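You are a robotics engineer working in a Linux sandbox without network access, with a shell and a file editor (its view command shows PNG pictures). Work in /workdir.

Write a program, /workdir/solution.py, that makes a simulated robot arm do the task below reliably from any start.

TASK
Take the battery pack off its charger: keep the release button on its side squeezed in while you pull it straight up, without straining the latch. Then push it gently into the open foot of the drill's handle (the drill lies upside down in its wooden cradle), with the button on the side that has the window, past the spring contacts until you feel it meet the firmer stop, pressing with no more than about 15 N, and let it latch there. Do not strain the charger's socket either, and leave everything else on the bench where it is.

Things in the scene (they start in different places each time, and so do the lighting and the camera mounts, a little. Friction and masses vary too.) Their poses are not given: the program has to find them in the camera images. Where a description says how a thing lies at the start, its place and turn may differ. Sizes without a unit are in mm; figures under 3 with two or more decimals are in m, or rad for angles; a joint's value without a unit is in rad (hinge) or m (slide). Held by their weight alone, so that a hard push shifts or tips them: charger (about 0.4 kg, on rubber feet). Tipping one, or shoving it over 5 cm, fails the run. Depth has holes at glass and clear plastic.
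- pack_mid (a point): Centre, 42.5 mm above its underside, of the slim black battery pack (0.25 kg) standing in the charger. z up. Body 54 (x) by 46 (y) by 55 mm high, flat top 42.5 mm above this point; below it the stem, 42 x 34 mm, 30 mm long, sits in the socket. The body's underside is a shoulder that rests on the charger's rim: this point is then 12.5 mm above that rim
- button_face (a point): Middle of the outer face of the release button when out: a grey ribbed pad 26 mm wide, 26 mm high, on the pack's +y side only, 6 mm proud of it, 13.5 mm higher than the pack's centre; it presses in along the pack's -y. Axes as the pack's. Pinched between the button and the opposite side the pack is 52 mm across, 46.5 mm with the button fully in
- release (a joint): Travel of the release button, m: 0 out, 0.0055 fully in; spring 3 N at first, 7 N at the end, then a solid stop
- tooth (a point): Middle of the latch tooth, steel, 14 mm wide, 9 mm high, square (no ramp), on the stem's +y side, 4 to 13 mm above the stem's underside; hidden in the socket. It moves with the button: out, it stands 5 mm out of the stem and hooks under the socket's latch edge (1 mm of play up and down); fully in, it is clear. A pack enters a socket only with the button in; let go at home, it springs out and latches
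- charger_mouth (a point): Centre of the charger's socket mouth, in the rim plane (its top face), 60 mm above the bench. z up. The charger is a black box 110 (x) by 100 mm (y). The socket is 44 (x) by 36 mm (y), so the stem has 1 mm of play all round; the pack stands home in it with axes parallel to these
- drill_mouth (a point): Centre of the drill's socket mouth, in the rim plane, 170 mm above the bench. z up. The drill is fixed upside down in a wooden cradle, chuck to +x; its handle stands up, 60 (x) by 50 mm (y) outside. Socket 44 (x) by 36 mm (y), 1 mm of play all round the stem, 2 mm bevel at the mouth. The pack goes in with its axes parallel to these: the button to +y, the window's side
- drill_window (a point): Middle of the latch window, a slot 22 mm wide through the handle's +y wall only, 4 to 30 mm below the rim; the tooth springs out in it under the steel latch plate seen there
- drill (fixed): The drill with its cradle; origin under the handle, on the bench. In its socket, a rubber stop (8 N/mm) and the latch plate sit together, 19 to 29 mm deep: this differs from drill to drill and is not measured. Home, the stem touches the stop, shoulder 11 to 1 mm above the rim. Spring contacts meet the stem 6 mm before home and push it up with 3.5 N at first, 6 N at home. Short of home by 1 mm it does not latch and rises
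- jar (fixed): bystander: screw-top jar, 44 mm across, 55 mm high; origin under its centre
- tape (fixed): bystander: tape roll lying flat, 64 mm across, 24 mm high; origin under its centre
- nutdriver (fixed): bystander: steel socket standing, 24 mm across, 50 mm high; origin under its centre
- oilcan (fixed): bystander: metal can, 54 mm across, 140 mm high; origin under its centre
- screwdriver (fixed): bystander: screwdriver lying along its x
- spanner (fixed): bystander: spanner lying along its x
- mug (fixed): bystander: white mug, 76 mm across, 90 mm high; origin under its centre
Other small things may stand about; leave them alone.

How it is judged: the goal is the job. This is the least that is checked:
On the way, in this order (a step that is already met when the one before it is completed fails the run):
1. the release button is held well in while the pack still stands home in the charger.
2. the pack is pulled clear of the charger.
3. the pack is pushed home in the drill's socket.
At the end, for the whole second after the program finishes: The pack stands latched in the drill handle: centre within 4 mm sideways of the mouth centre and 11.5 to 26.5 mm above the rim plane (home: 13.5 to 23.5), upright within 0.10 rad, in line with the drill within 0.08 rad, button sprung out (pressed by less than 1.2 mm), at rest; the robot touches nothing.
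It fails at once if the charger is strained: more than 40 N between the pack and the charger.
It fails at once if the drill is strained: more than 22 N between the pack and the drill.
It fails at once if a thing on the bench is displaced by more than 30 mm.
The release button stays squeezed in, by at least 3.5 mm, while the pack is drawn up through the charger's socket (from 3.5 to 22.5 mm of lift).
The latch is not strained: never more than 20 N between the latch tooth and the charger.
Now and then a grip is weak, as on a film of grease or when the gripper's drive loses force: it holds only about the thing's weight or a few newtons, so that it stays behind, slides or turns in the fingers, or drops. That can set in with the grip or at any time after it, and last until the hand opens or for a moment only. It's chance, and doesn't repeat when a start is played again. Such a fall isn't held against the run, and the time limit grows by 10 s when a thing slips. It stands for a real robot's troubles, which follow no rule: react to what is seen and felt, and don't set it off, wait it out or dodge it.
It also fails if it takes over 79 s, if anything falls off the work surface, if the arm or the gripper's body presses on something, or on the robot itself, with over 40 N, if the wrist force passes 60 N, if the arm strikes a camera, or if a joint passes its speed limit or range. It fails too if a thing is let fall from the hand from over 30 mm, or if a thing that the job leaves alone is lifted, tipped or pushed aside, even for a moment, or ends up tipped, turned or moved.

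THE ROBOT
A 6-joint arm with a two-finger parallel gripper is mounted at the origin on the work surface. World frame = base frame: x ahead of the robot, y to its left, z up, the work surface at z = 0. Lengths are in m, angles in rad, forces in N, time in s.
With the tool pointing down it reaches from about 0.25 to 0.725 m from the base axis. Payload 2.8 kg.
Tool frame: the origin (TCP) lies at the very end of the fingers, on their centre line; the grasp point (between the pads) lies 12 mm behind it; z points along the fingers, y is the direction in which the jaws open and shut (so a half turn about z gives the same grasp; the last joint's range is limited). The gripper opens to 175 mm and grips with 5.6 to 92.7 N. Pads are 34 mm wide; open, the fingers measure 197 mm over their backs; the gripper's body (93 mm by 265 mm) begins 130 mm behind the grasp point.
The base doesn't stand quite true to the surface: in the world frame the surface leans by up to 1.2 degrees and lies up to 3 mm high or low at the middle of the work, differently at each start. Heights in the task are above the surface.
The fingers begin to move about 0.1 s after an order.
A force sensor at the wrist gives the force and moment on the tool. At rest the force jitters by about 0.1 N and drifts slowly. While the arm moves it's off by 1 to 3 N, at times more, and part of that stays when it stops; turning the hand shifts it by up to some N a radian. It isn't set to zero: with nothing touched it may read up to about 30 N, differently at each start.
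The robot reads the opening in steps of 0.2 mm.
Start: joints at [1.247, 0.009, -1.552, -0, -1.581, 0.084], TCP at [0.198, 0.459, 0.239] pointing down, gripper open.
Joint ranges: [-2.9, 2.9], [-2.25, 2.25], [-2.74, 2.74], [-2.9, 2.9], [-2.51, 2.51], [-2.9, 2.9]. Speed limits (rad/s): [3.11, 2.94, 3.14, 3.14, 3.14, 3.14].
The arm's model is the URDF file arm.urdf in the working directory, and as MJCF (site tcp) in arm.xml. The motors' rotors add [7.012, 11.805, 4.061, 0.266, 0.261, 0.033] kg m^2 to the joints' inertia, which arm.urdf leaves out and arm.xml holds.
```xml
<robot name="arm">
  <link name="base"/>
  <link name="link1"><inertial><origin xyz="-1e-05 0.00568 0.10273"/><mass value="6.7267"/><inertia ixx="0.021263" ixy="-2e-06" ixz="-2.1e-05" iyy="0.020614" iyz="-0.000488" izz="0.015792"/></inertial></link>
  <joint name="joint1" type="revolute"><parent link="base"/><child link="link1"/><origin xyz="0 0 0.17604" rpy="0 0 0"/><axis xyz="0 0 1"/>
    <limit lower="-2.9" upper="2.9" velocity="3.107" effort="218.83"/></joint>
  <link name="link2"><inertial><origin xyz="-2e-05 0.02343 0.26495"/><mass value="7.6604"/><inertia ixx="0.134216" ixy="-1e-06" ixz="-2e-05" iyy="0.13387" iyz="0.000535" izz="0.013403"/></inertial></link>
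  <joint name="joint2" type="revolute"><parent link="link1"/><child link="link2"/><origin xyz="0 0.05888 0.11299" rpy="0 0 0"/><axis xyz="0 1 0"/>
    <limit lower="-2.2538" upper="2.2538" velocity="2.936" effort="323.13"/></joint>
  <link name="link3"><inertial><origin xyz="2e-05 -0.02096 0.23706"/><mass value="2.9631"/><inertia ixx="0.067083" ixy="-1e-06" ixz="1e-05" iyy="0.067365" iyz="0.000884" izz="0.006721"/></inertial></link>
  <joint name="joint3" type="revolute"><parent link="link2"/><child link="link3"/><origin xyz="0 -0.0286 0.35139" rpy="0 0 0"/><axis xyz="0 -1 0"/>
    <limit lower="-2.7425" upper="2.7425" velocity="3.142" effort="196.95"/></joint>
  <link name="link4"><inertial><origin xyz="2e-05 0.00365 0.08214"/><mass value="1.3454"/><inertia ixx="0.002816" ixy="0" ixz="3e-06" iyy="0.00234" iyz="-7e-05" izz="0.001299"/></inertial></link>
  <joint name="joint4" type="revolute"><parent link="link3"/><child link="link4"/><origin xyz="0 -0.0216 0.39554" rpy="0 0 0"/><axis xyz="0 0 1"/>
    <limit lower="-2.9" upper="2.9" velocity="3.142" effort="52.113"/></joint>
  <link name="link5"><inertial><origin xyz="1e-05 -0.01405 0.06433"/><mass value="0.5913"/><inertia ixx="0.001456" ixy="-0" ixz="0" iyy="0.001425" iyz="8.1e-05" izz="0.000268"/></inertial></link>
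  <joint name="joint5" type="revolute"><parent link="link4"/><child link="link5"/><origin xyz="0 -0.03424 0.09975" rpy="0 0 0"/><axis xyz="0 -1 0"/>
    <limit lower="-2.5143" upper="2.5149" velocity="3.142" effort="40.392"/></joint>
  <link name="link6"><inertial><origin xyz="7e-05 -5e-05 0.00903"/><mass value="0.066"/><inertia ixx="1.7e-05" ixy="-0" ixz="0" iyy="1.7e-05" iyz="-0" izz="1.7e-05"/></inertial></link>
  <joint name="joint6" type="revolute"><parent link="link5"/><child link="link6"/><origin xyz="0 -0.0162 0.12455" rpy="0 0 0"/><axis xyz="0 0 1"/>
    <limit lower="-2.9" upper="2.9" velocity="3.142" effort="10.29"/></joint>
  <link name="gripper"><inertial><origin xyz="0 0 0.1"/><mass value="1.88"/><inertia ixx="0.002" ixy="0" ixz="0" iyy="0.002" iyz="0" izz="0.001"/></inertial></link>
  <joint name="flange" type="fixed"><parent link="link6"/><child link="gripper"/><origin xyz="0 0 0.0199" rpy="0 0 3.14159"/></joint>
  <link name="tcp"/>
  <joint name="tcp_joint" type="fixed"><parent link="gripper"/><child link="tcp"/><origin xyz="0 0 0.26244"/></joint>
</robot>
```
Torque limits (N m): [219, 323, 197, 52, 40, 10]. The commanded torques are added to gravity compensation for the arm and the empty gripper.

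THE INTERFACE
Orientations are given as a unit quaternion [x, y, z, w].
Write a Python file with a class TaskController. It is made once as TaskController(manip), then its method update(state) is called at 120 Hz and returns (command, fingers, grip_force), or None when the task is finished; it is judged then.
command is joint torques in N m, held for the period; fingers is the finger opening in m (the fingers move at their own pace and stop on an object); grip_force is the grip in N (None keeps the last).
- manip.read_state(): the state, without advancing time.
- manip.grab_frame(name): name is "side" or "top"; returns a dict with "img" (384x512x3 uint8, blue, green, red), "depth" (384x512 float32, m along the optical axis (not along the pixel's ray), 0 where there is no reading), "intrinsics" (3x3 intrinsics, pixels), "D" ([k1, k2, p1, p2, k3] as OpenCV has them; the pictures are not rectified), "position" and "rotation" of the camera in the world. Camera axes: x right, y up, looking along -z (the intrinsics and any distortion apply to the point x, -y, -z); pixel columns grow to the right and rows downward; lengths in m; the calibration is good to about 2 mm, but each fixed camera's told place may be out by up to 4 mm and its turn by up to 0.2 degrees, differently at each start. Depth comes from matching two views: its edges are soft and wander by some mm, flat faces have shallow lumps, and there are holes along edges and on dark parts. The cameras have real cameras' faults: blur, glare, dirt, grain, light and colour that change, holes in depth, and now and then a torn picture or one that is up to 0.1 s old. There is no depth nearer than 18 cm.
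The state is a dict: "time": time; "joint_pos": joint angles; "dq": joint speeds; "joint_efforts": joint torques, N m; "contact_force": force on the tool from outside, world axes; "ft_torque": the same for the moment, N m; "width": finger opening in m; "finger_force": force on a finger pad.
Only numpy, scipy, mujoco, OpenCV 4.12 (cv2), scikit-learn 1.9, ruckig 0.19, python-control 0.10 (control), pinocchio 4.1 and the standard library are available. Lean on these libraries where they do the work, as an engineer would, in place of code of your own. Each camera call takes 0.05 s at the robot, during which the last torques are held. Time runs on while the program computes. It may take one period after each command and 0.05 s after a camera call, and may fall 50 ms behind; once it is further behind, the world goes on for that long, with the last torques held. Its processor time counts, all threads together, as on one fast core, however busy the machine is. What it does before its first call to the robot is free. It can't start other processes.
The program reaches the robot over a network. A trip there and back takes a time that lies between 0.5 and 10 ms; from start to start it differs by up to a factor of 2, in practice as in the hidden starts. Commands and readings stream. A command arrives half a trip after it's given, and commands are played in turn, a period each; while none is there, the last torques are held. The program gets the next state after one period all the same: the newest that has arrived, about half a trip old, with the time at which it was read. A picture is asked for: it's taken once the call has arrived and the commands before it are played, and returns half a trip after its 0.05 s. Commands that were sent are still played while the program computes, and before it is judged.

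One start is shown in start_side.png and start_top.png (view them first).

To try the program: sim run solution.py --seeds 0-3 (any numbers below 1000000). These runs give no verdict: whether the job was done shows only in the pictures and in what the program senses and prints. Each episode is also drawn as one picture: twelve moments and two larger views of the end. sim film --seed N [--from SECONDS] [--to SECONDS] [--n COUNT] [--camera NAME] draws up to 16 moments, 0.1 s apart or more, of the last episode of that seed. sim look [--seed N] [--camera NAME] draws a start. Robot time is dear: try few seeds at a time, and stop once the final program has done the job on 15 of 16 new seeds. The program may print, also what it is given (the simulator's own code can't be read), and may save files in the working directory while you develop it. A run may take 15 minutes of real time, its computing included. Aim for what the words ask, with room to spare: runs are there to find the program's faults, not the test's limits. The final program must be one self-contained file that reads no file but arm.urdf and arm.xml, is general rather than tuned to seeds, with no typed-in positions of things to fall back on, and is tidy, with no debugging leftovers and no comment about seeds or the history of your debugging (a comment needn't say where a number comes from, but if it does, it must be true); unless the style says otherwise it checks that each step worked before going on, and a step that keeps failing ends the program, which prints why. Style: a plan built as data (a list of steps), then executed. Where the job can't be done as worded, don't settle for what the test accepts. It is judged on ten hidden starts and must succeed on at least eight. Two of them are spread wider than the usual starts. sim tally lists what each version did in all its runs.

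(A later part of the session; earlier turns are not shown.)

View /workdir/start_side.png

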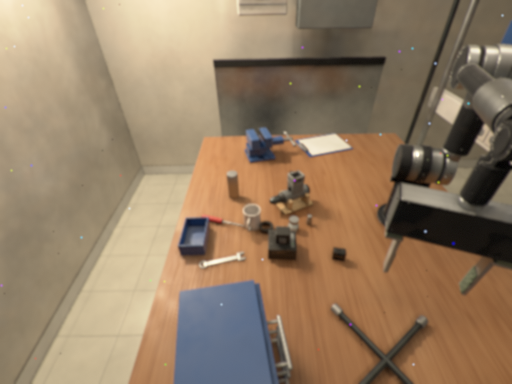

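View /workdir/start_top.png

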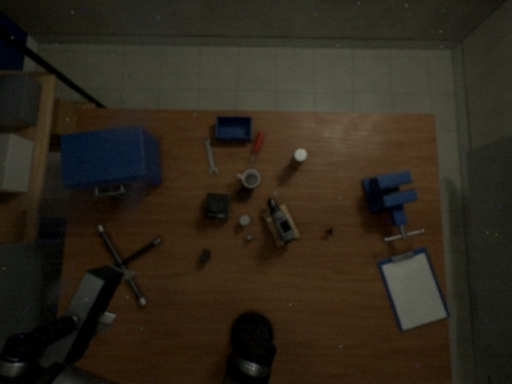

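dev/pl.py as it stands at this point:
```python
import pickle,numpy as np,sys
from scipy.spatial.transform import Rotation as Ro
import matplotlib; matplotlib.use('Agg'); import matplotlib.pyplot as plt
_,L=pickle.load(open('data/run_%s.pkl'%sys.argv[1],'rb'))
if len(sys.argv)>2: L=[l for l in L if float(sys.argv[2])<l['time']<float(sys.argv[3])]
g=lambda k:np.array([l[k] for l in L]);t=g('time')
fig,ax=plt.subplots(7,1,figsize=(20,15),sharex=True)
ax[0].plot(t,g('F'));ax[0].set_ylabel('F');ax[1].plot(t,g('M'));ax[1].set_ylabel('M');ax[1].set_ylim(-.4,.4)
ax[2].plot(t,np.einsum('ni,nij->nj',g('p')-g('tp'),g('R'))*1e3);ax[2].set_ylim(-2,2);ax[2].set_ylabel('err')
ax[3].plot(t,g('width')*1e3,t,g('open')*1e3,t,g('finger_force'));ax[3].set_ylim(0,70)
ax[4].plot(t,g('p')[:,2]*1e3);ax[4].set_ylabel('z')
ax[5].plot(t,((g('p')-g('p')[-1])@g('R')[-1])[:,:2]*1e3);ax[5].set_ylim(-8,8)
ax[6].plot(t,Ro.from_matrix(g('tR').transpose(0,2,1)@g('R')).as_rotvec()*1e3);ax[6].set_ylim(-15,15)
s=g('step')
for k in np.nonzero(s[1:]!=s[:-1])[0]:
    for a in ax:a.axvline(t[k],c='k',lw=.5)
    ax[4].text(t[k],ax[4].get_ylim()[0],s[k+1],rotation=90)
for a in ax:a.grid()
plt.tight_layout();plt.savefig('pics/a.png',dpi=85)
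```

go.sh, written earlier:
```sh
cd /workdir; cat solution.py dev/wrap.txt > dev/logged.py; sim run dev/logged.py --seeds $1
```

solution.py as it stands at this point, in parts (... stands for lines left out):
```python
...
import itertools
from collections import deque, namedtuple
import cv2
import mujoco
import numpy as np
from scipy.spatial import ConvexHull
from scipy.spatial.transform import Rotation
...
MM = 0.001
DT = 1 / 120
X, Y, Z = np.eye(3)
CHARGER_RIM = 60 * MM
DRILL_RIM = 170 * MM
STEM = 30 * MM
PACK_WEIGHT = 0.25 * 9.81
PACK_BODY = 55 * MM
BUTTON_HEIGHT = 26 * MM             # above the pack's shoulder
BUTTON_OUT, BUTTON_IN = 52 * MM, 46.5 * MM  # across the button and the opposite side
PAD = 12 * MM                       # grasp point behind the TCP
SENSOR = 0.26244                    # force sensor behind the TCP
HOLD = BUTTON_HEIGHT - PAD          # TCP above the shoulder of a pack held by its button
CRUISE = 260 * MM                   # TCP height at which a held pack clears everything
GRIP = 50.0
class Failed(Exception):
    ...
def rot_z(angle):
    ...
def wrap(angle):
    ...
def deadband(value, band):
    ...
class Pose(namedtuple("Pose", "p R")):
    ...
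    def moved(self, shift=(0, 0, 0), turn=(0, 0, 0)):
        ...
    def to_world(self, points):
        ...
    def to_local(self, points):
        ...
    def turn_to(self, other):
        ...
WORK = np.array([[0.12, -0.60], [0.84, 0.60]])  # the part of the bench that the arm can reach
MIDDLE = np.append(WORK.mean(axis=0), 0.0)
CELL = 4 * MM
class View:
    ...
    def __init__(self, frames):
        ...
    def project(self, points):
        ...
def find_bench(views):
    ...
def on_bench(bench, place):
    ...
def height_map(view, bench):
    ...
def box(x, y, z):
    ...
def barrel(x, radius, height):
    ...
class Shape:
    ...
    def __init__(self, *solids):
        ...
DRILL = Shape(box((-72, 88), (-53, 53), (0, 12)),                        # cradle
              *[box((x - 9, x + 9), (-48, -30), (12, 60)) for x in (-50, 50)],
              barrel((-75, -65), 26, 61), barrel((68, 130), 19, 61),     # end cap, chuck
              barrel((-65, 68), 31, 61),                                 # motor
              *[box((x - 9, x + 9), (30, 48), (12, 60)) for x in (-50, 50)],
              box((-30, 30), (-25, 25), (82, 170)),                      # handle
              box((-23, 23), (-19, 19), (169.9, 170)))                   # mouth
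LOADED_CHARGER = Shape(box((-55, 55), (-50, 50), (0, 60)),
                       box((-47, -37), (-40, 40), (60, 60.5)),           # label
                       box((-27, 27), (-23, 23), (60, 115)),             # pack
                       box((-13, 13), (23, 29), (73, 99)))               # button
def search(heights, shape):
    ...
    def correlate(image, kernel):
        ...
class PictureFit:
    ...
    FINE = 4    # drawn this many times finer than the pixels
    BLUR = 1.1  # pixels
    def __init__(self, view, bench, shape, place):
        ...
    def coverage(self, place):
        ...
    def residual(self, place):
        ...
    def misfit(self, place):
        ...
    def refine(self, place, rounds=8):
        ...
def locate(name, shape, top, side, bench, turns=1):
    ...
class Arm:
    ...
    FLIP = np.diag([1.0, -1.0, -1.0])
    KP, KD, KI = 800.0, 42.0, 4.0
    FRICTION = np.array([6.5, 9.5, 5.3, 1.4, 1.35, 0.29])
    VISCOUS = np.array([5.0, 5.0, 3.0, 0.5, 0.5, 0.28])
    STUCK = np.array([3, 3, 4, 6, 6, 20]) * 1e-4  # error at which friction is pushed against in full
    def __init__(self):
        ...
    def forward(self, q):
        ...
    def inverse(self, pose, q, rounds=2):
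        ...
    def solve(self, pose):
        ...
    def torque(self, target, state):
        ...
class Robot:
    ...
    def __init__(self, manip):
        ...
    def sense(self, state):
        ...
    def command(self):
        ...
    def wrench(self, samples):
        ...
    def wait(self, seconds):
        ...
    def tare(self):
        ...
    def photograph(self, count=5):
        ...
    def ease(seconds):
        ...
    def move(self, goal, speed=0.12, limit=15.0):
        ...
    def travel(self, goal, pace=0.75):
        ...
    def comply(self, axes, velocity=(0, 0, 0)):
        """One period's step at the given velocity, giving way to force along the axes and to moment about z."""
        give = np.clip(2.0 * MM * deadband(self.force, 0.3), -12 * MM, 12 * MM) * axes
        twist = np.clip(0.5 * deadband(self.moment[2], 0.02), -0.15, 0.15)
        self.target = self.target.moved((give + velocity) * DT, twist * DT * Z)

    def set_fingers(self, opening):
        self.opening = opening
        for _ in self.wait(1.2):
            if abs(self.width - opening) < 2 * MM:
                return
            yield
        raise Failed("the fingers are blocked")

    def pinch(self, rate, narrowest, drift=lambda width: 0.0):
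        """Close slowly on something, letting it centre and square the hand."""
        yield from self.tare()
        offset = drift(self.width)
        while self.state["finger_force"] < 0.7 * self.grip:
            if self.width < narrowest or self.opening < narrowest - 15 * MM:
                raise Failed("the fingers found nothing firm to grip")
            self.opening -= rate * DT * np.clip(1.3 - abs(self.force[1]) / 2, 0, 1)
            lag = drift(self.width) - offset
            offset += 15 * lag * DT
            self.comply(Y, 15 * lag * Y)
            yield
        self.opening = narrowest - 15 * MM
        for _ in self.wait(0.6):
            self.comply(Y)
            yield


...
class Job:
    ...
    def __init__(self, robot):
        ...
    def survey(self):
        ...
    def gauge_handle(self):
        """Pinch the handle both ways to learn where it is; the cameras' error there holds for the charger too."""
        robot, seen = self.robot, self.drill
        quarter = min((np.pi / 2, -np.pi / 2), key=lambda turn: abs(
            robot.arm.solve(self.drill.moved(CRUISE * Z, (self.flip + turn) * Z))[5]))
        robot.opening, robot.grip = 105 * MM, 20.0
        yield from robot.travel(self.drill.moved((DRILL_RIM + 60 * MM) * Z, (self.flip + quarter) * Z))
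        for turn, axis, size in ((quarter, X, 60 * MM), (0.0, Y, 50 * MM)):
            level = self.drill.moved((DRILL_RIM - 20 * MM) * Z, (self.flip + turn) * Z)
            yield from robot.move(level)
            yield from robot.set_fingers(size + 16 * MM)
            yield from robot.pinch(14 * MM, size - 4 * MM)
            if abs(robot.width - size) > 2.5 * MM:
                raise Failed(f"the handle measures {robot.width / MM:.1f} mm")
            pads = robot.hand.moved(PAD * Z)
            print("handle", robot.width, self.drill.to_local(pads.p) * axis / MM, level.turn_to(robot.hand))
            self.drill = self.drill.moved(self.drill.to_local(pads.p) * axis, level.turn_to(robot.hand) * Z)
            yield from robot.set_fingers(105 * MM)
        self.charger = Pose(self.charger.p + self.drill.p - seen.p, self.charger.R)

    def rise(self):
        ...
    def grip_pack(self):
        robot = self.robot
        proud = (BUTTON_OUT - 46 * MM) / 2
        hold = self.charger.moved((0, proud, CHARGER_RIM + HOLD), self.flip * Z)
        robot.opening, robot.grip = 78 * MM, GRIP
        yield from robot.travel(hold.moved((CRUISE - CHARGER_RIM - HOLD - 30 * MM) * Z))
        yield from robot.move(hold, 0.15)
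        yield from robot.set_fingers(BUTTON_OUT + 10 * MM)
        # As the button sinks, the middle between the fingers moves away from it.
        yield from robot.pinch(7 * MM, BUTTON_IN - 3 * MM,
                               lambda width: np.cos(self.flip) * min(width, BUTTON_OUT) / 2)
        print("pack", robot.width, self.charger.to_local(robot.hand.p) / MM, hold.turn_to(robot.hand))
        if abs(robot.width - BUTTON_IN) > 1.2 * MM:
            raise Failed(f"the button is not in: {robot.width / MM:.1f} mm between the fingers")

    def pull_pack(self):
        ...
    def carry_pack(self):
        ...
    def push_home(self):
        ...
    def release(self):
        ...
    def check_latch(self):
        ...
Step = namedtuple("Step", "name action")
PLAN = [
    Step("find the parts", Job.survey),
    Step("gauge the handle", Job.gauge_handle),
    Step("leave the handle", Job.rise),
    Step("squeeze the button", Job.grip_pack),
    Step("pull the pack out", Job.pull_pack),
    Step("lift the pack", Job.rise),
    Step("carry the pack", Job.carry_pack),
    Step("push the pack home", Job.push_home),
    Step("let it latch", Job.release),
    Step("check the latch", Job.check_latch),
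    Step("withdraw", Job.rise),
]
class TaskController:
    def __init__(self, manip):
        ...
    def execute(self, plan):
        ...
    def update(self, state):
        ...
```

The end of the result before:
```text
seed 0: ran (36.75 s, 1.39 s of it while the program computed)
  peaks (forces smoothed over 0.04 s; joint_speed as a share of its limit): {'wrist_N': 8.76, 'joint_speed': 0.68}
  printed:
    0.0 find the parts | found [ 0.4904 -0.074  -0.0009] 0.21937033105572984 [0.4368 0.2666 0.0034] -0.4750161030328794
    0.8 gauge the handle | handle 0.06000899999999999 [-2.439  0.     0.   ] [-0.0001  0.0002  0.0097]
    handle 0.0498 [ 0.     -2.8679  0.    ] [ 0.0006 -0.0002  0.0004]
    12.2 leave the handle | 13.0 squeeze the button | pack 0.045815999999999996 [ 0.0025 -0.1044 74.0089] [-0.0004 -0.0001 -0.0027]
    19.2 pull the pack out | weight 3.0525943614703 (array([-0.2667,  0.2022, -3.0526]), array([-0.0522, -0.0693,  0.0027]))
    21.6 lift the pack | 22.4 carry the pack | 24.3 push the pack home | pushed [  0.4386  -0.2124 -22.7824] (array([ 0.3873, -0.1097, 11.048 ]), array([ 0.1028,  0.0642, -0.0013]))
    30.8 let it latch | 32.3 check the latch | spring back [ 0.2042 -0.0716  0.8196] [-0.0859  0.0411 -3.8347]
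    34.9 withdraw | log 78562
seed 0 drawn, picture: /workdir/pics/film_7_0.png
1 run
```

```bash
cd /workdir; python dev/pl.py 78562
```

View /workdir/pics/a.png

View /workdir/pics/film_7_0.png

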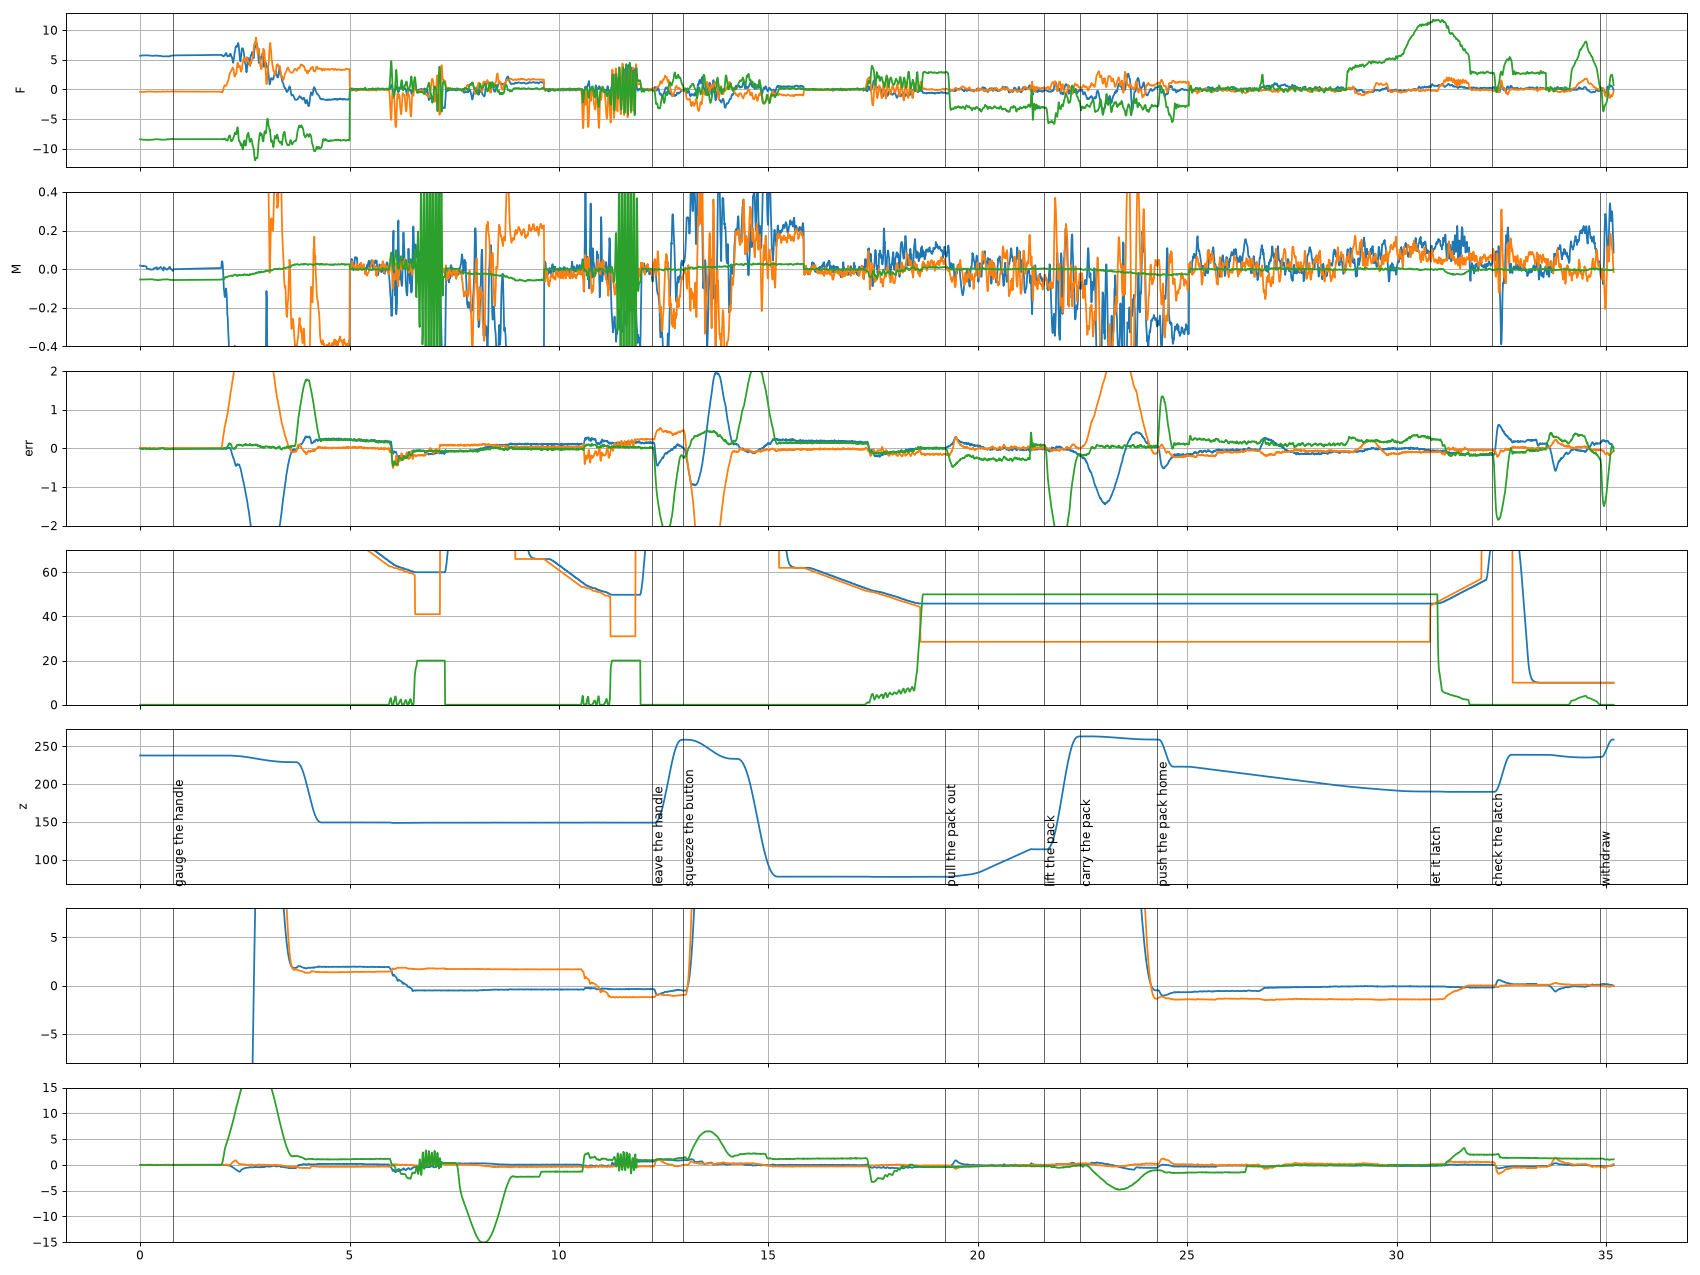

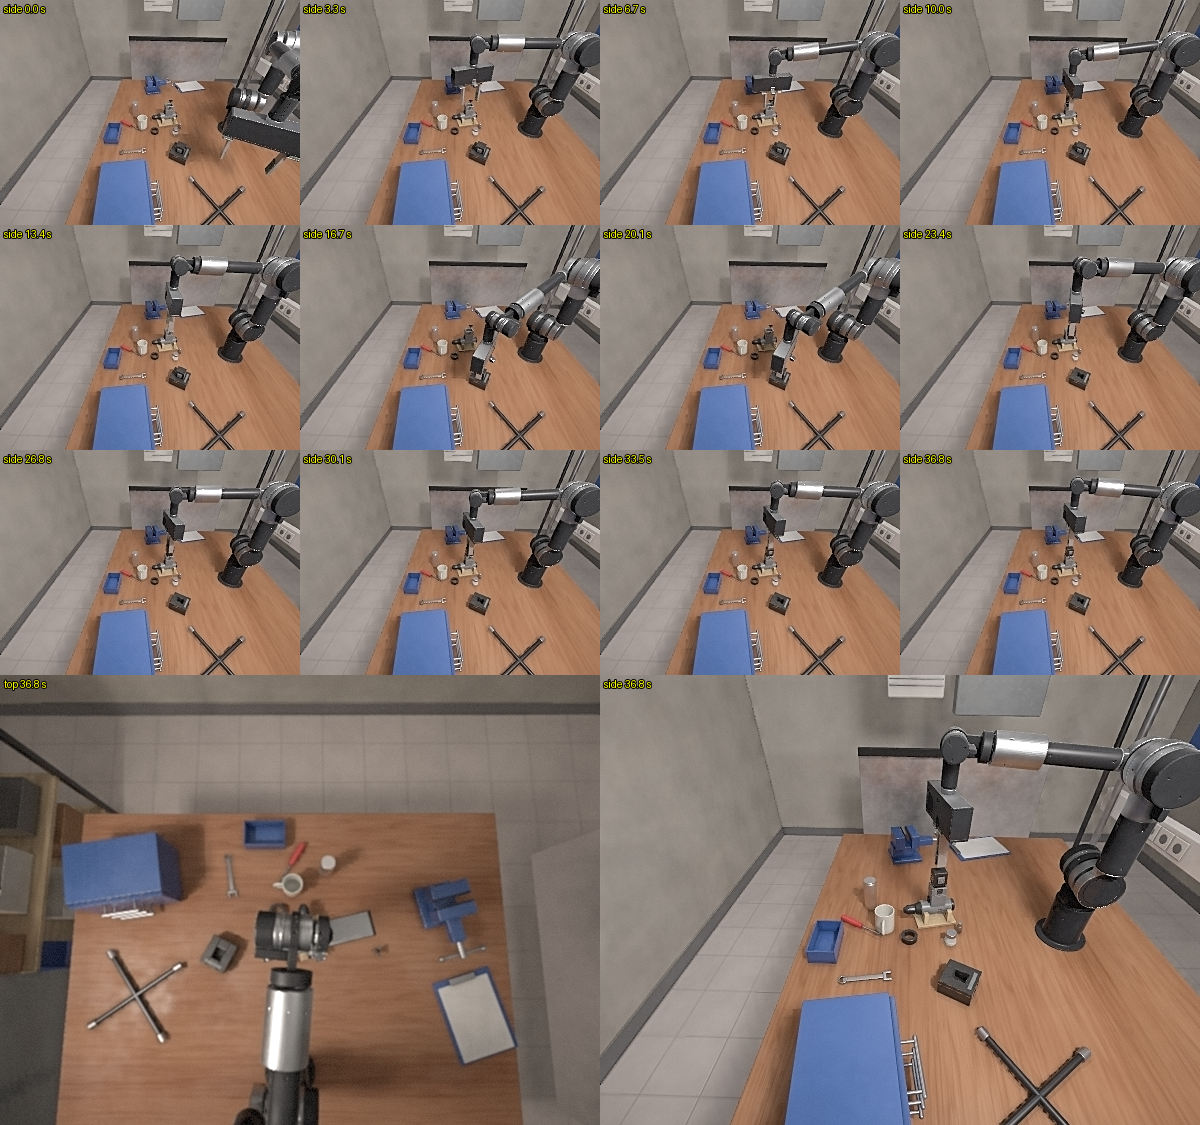

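```bash
cd /workdir; python dev/pl.py 78562 15.5 22; cp pics/a.png pics/b.png; python dev/pl.py 78562 28 35.2; cp pics/a.png pics/c.png; python dev/pl.py 78562 9.5 12.2
```

View /workdir/pics/b.png

View /workdir/pics/c.png

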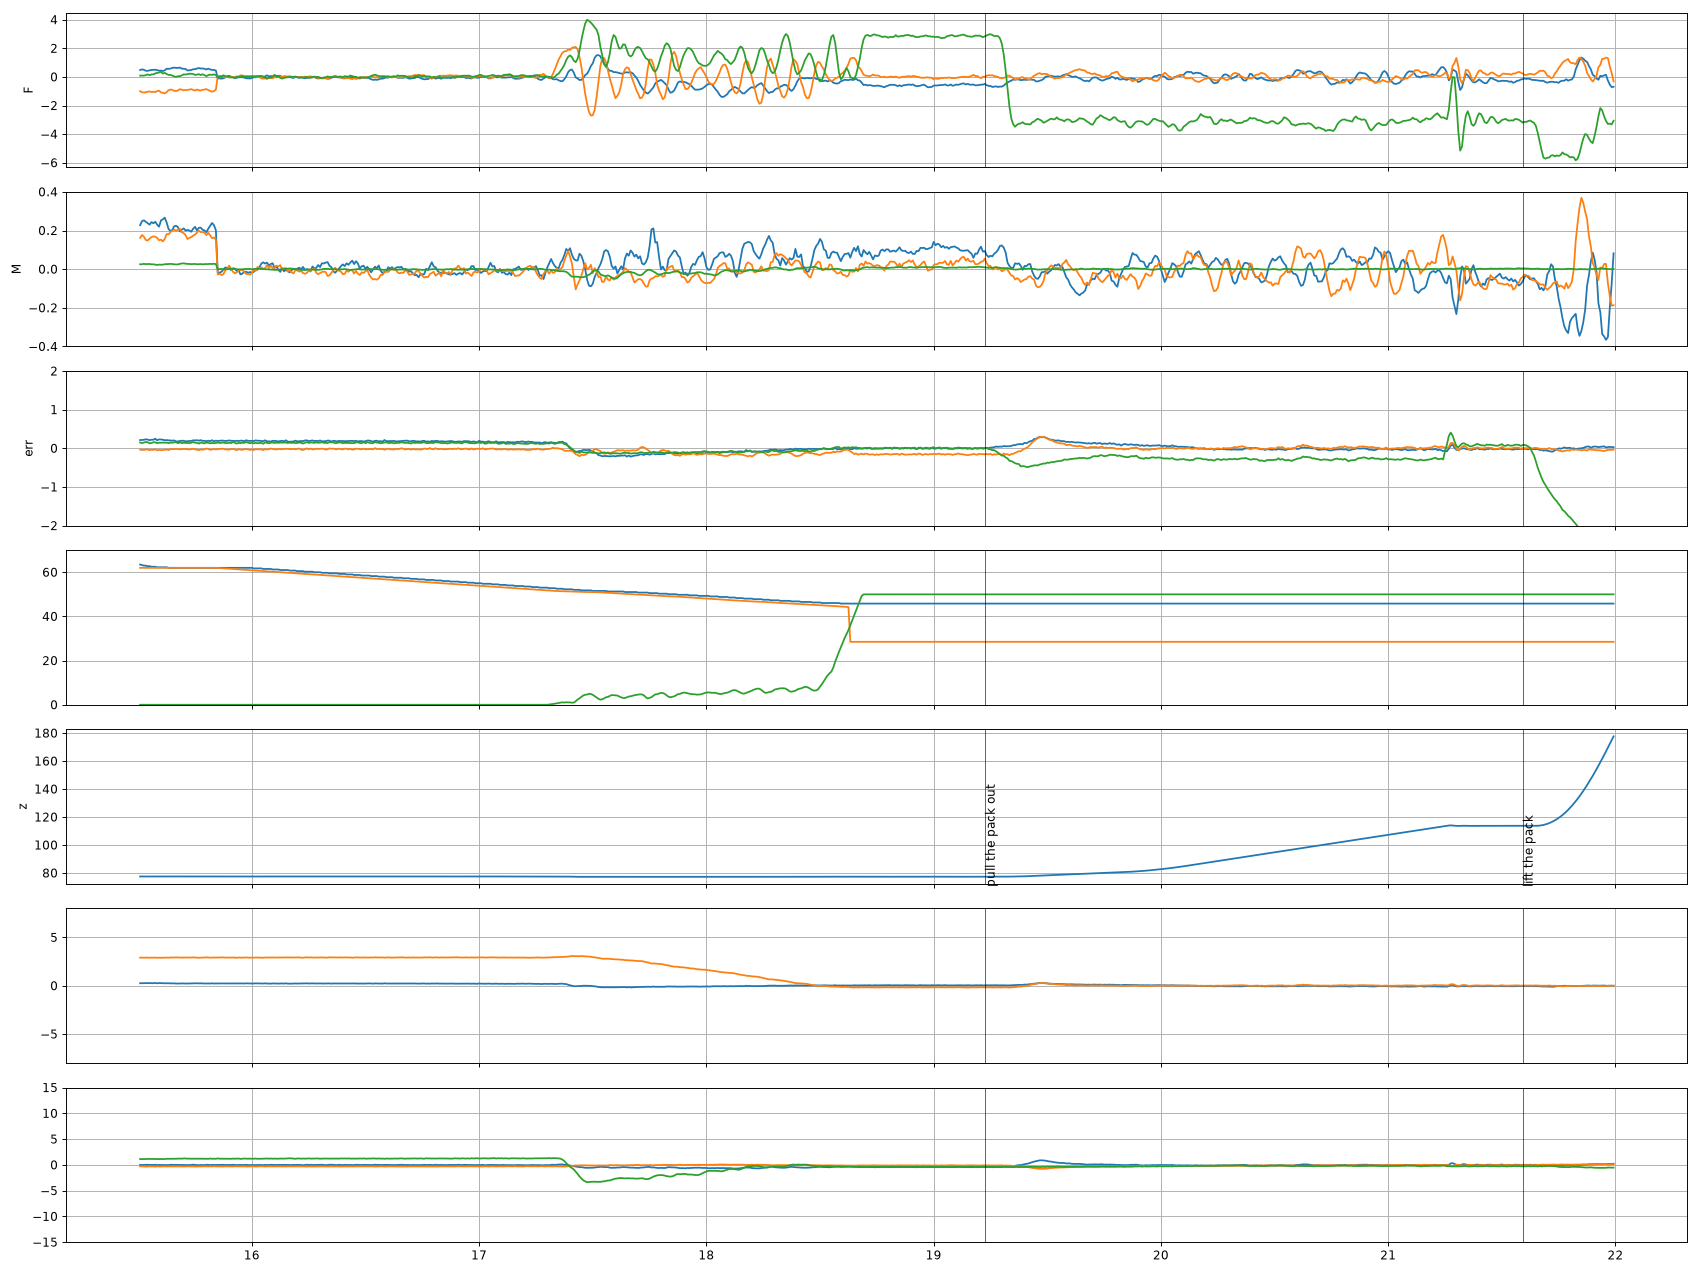

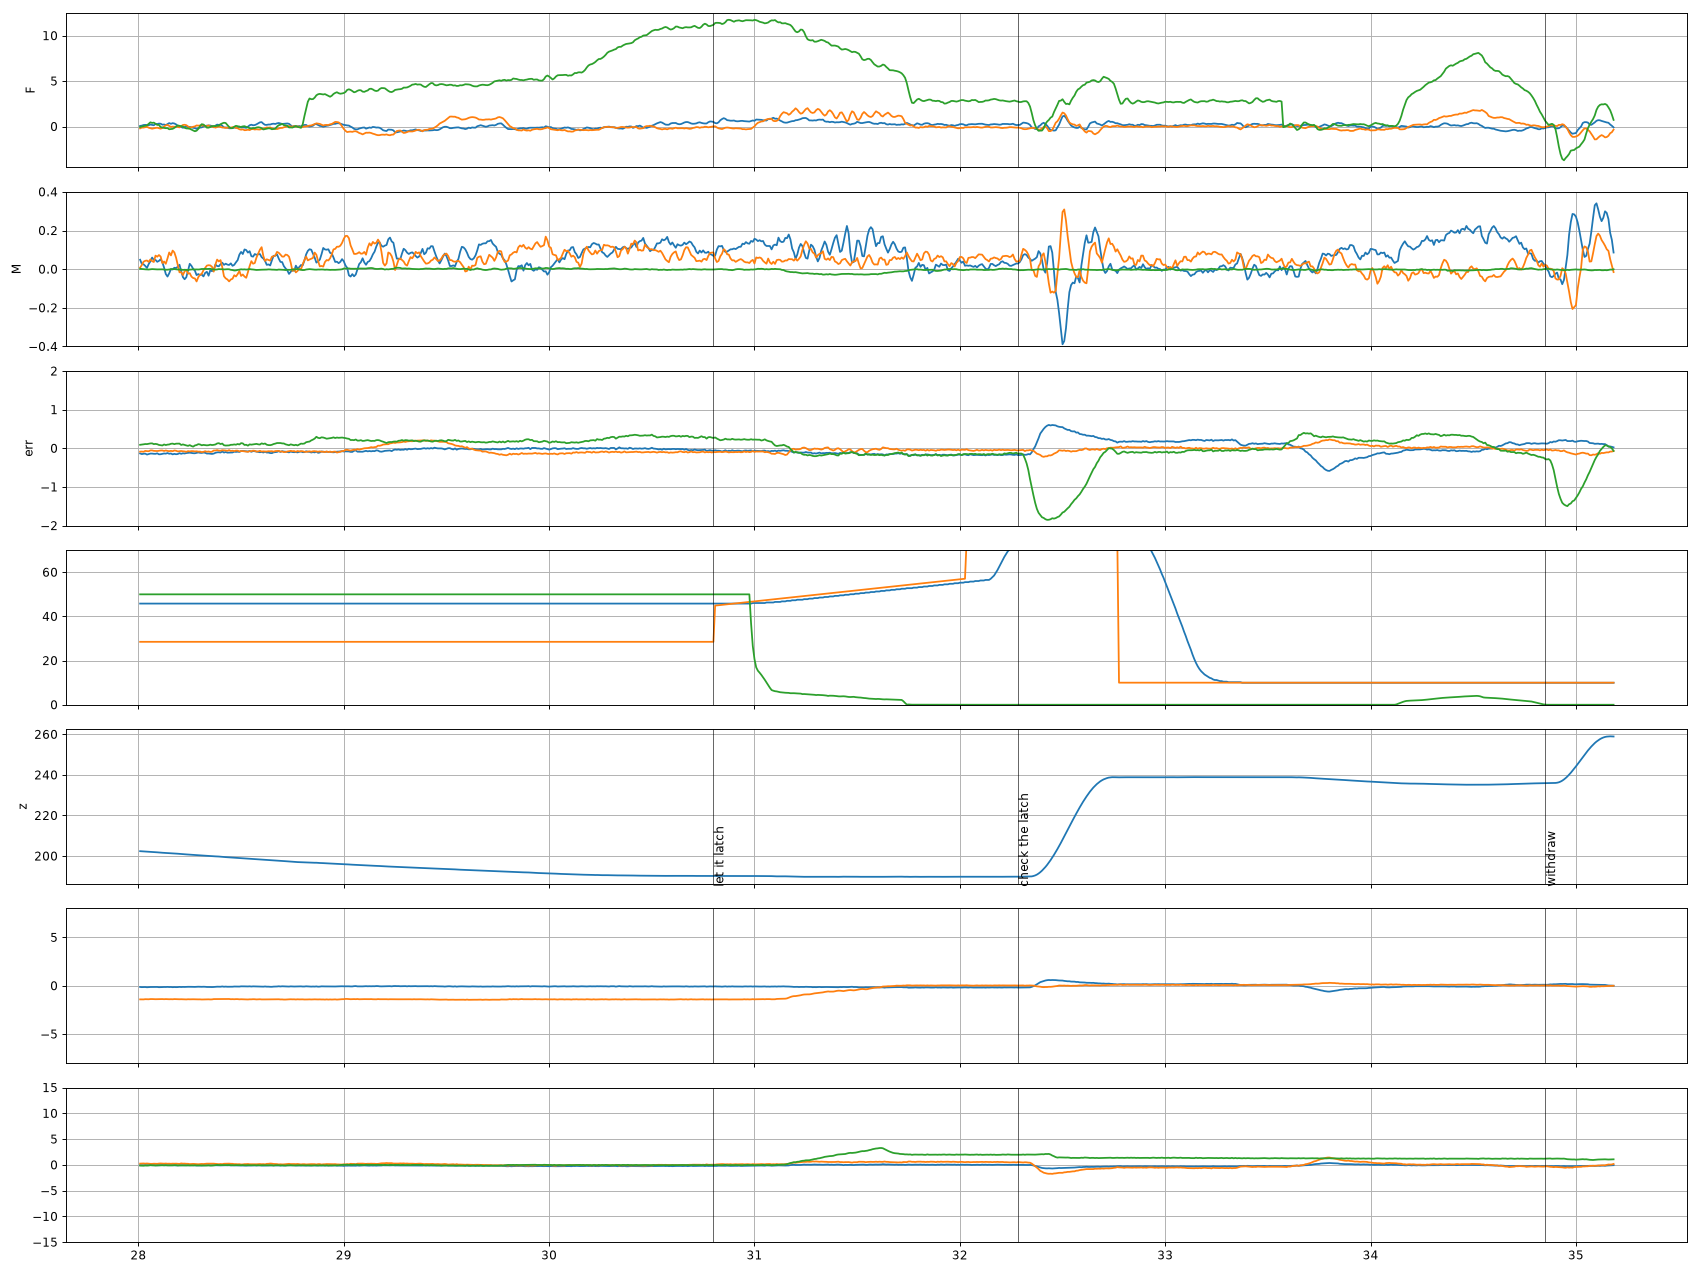

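```bash
cd /workdir; python - <<'E'
s=open('solution.py').read()
s=s.replace("np.clip(2.0 * MM * deadband(self.force, 0.3)","np.clip(1.0 * MM * deadband(self.force, 0.3)").replace("np.clip(0.5 * deadband(self.moment[2], 0.02)","np.clip(0.07 * deadband(self.moment[2], 0.02)")
s=s.replace("def pinch(self, rate, narrowest, drift","def pinch(self, rate, shove, narrowest, drift").replace("np.clip(1.3 - abs(self.force[1]) / 2, 0, 1)","np.clip(1.2 - abs(self.force[1]) / shove, 0, 1)")
s=s.replace("pinch(14 * MM, size","pinch(16 * MM, 10.0, size").replace("pinch(7 * MM, BUTTON_IN","pinch(7 * MM, 2.5, BUTTON_IN")
open('solution.py','w').write(s)
E
bash dev/go.sh 1-6
```

```text
seed 1: ran (28.3 s, 1.17 s of it while the program computed)
  peaks (forces smoothed over 0.04 s; joint_speed as a share of its limit): {'wrist_N': 9.42, 'joint_speed': 0.69}
  printed:
    0.0 find the parts | found [ 0.5619  0.3197 -0.0015] -0.09485594246656742 [ 0.5595 -0.2876 -0.0014] 0.4485597533347155
    0.8 gauge the handle | handle 0.06000899999999999 [3.5437 0.     0.    ] [-0.0002  0.0002  0.0028]
    handle 0.0498 [-0.     -4.8461  0.    ] [-0.0006  0.0008  0.0003]
    11.0 leave the handle | 11.7 squeeze the button | pack 0.045815999999999996 [-0.0741 -1.7584 74.015 ] [0.0001 0.0001 0.0001]
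    18.4 pull the pack out | weight 2.941963125641223 (array([-0.0189, -0.2847, -2.942 ]), array([ 0.0706, -0.0119, -0.0037]))
    20.8 lift the pack | 21.7 carry the pack | 23.6 push the pack home | pushed [ 1.1458  0.0234 -5.0678] (array([1.435 , 0.0549, 0.781 ]), array([ 0.0231, -0.0621,  0.0011]))
    Stopped at 'push the pack home': not home
    log 83344
seed 2: ran (27.88 s, 1.21 s of it while the program computed)
  peaks (forces smoothed over 0.04 s; joint_speed as a share of its limit): {'wrist_N': 10.51, 'joint_speed': 0.66}
  printed:
    0.0 find the parts | found [ 0.5059 -0.0687 -0.0008] -0.44673426345005074 [0.49   0.2803 0.004 ] -0.40711627203271045
    0.8 gauge the handle | handle 0.06000899999999999 [-1.8032  0.      0.    ] [0.001  0.0001 0.0008]
    handle 0.0498 [-0.     -3.1698  0.    ] [-0.0002  0.0003 -0.0003]
    11.4 leave the handle | 12.2 squeeze the button | pack 0.045815999999999996 [-0.0992  2.5081 74.0613] [-0.0003  0.0003 -0.0018]
    18.9 pull the pack out | weight 3.3123820409485463 (array([-0.2058,  0.0908, -3.3124]), array([-0.0285, -0.0605, -0.0013]))
    21.3 lift the pack | 22.1 carry the pack | 23.4 push the pack home | pushed [ 1.2316  0.0292 -2.414 ] (array([2.7054, 0.359 , 9.8103]), array([ 0.0834,  0.0427, -0.0121]))
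    Stopped at 'push the pack home': not home
    log 67223
seed 3: ran (28.31 s, 1.15 s of it while the program computed)
  peaks (forces smoothed over 0.04 s; joint_speed as a share of its limit): {'wrist_N': 10.1, 'joint_speed': 0.66}
  printed:
    0.0 find the parts | found [ 0.3951  0.2249 -0.001 ] -0.3457833832199159 [ 0.5624 -0.236   0.0009] 0.07370931156251263
    0.8 gauge the handle | handle 0.06000899999999999 [-2.4254 -0.      0.    ] [0.0003 0.0004 0.0029]
    handle 0.0498 [0.     2.9421 0.    ] [ 0.0001 -0.      0.002 ]
    10.7 leave the handle | 11.5 squeeze the button | pack 0.045815999999999996 [ 0.1042 -3.6239 74.0976] [-0.0001 -0.0002  0.0004]
    18.9 pull the pack out | weight 3.2369268415632546 (array([ 0.2654,  0.0399, -3.2369]), array([-0.0086,  0.0743,  0.0002]))
    21.2 lift the pack | 22.1 carry the pack | 24.0 push the pack home | pushed [-0.5347  0.1075 -1.307 ] (array([-1.3668,  0.6804, 10.7362]), array([ 0.0227, -0.1716,  0.0198]))
    Stopped at 'push the pack home': not home
    log 60713
seed 4: ran (37.09 s, 1.23 s of it while the program computed)
  peaks (forces smoothed over 0.04 s; joint_speed as a share of its limit): {'wrist_N': 9.52, 'joint_speed': 0.66}
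  printed:
    0.0 find the parts | found [ 0.4995 -0.2481  0.0003] -0.3242620353238109 [ 0.5728  0.285  -0.0018] -0.4171511261542505
    0.8 gauge the handle | handle 0.06000899999999999 [2.6154 0.     0.    ] [ 0.0007  0.0003 -0.0011]
    handle 0.0498 [-0.     -3.6284  0.    ] [-0.0009  0.0003  0.0005]
    12.0 leave the handle | 12.7 squeeze the button | pack 0.046064999999999995 [-0.113   1.1124 74.0077] [-0.0003  0.0002 -0.0021]
    19.1 pull the pack out | weight 2.4148212821050086 (array([-0.1307,  0.1076, -2.4148]), array([-0.0287, -0.0386, -0.0018]))
    21.5 lift the pack | 22.3 carry the pack | 24.1 push the pack home | pushed [  1.1754   0.1424 -26.039 ] (array([ 0.4738, -0.5081, 11.2036]), array([ 0.0154, -0.0487, -0.0038]))
    31.3 let it latch | 32.8 check the latch | spring back [ 0.1135 -0.0414  0.816 ] [-0.0671  0.0356 -3.2963]
    35.2 withdraw | log 79380
seed 5: ran (37.53 s, 1.18 s of it while the program computed)
  peaks (forces smoothed over 0.04 s; joint_speed as a share of its limit): {'wrist_N': 9.74, 'joint_speed': 0.66}
  printed:
    0.0 find the parts | found [0.5267 0.3363 0.0063] -0.4712849203056967 [ 0.5591 -0.2446 -0.0045] -0.2070279334954032
    0.8 gauge the handle | handle 0.06025799999999999 [-0.6969 -0.      0.    ] [0.0006 0.0004 0.0007]
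    handle 0.050048999999999996 [-0.     1.154  0.   ] [0.0004 0.     0.0026]
    10.5 leave the handle | 11.2 squeeze the button | pack 0.045815999999999996 [ 0.19   -2.9426 74.0874] [-0.0002 -0.0004  0.0008]
    18.4 pull the pack out | weight 2.6213282080019744 (array([ 0.1525, -0.1064, -2.6213]), array([ 0.0172,  0.0323, -0.0044]))
    20.8 lift the pack | 21.6 carry the pack | 23.6 push the pack home | pushed [  0.0129   0.0274 -28.799 ] (array([-0.179 ,  0.1534, 10.934 ]), array([ 0.0375,  0.0162, -0.0072]))
    31.0 let it latch | 32.5 check the latch | spring back [-0.0866 -0.2108  0.96  ] [ 0.02    0.1614 -6.7348]
    35.6 withdraw | log 73407
seed 6: ran (27.99 s, 0.97 s of it while the program computed)
  peaks (forces smoothed over 0.04 s; joint_speed as a share of its limit): {'wrist_N': 11.19, 'joint_speed': 0.66}
  printed:
    0.0 find the parts | found [ 0.4489 -0.1457  0.0001] -0.18730873824875605 [0.4616 0.2555 0.0008] -0.11357264469612482
    0.8 gauge the handle | handle 0.06025799999999999 [1.693 0.    0.   ] [0.0007 0.0002 0.003 ]
    handle 0.050048999999999996 [ 0.     -1.0765  0.    ] [-0.0007 -0.      0.005 ]
    11.3 leave the handle | 12.0 squeeze the button | pack 0.045815999999999996 [-0.0466  1.6822 74.0548] [-0.      0.0001 -0.0032]
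    18.6 pull the pack out | weight 2.3836143221588744 (array([ 0.0368, -0.0257, -2.3836]), array([0.0111, 0.0031, 0.0022]))
    21.0 lift the pack | 21.8 carry the pack | 23.4 push the pack home | pushed [ 0.6935  0.0753 -3.1358] (array([ 0.9753,  0.924 , 12.2896]), array([ 0.028 ,  0.2007, -0.0111]))
    Stopped at 'push the pack home': not home
    log 18766
seed 1 drawn, picture: /workdir/pics/film_13_1.png
seed 2 drawn, picture: /workdir/pics/film_13_2.png
seed 3 drawn, picture: /workdir/pics/film_13_3.png
seed 4 drawn, picture: /workdir/pics/film_13_4.png
seed 5 drawn, picture: /workdir/pics/film_13_5.png
seed 6 drawn, picture: /workdir/pics/film_13_6.png
6 run
```

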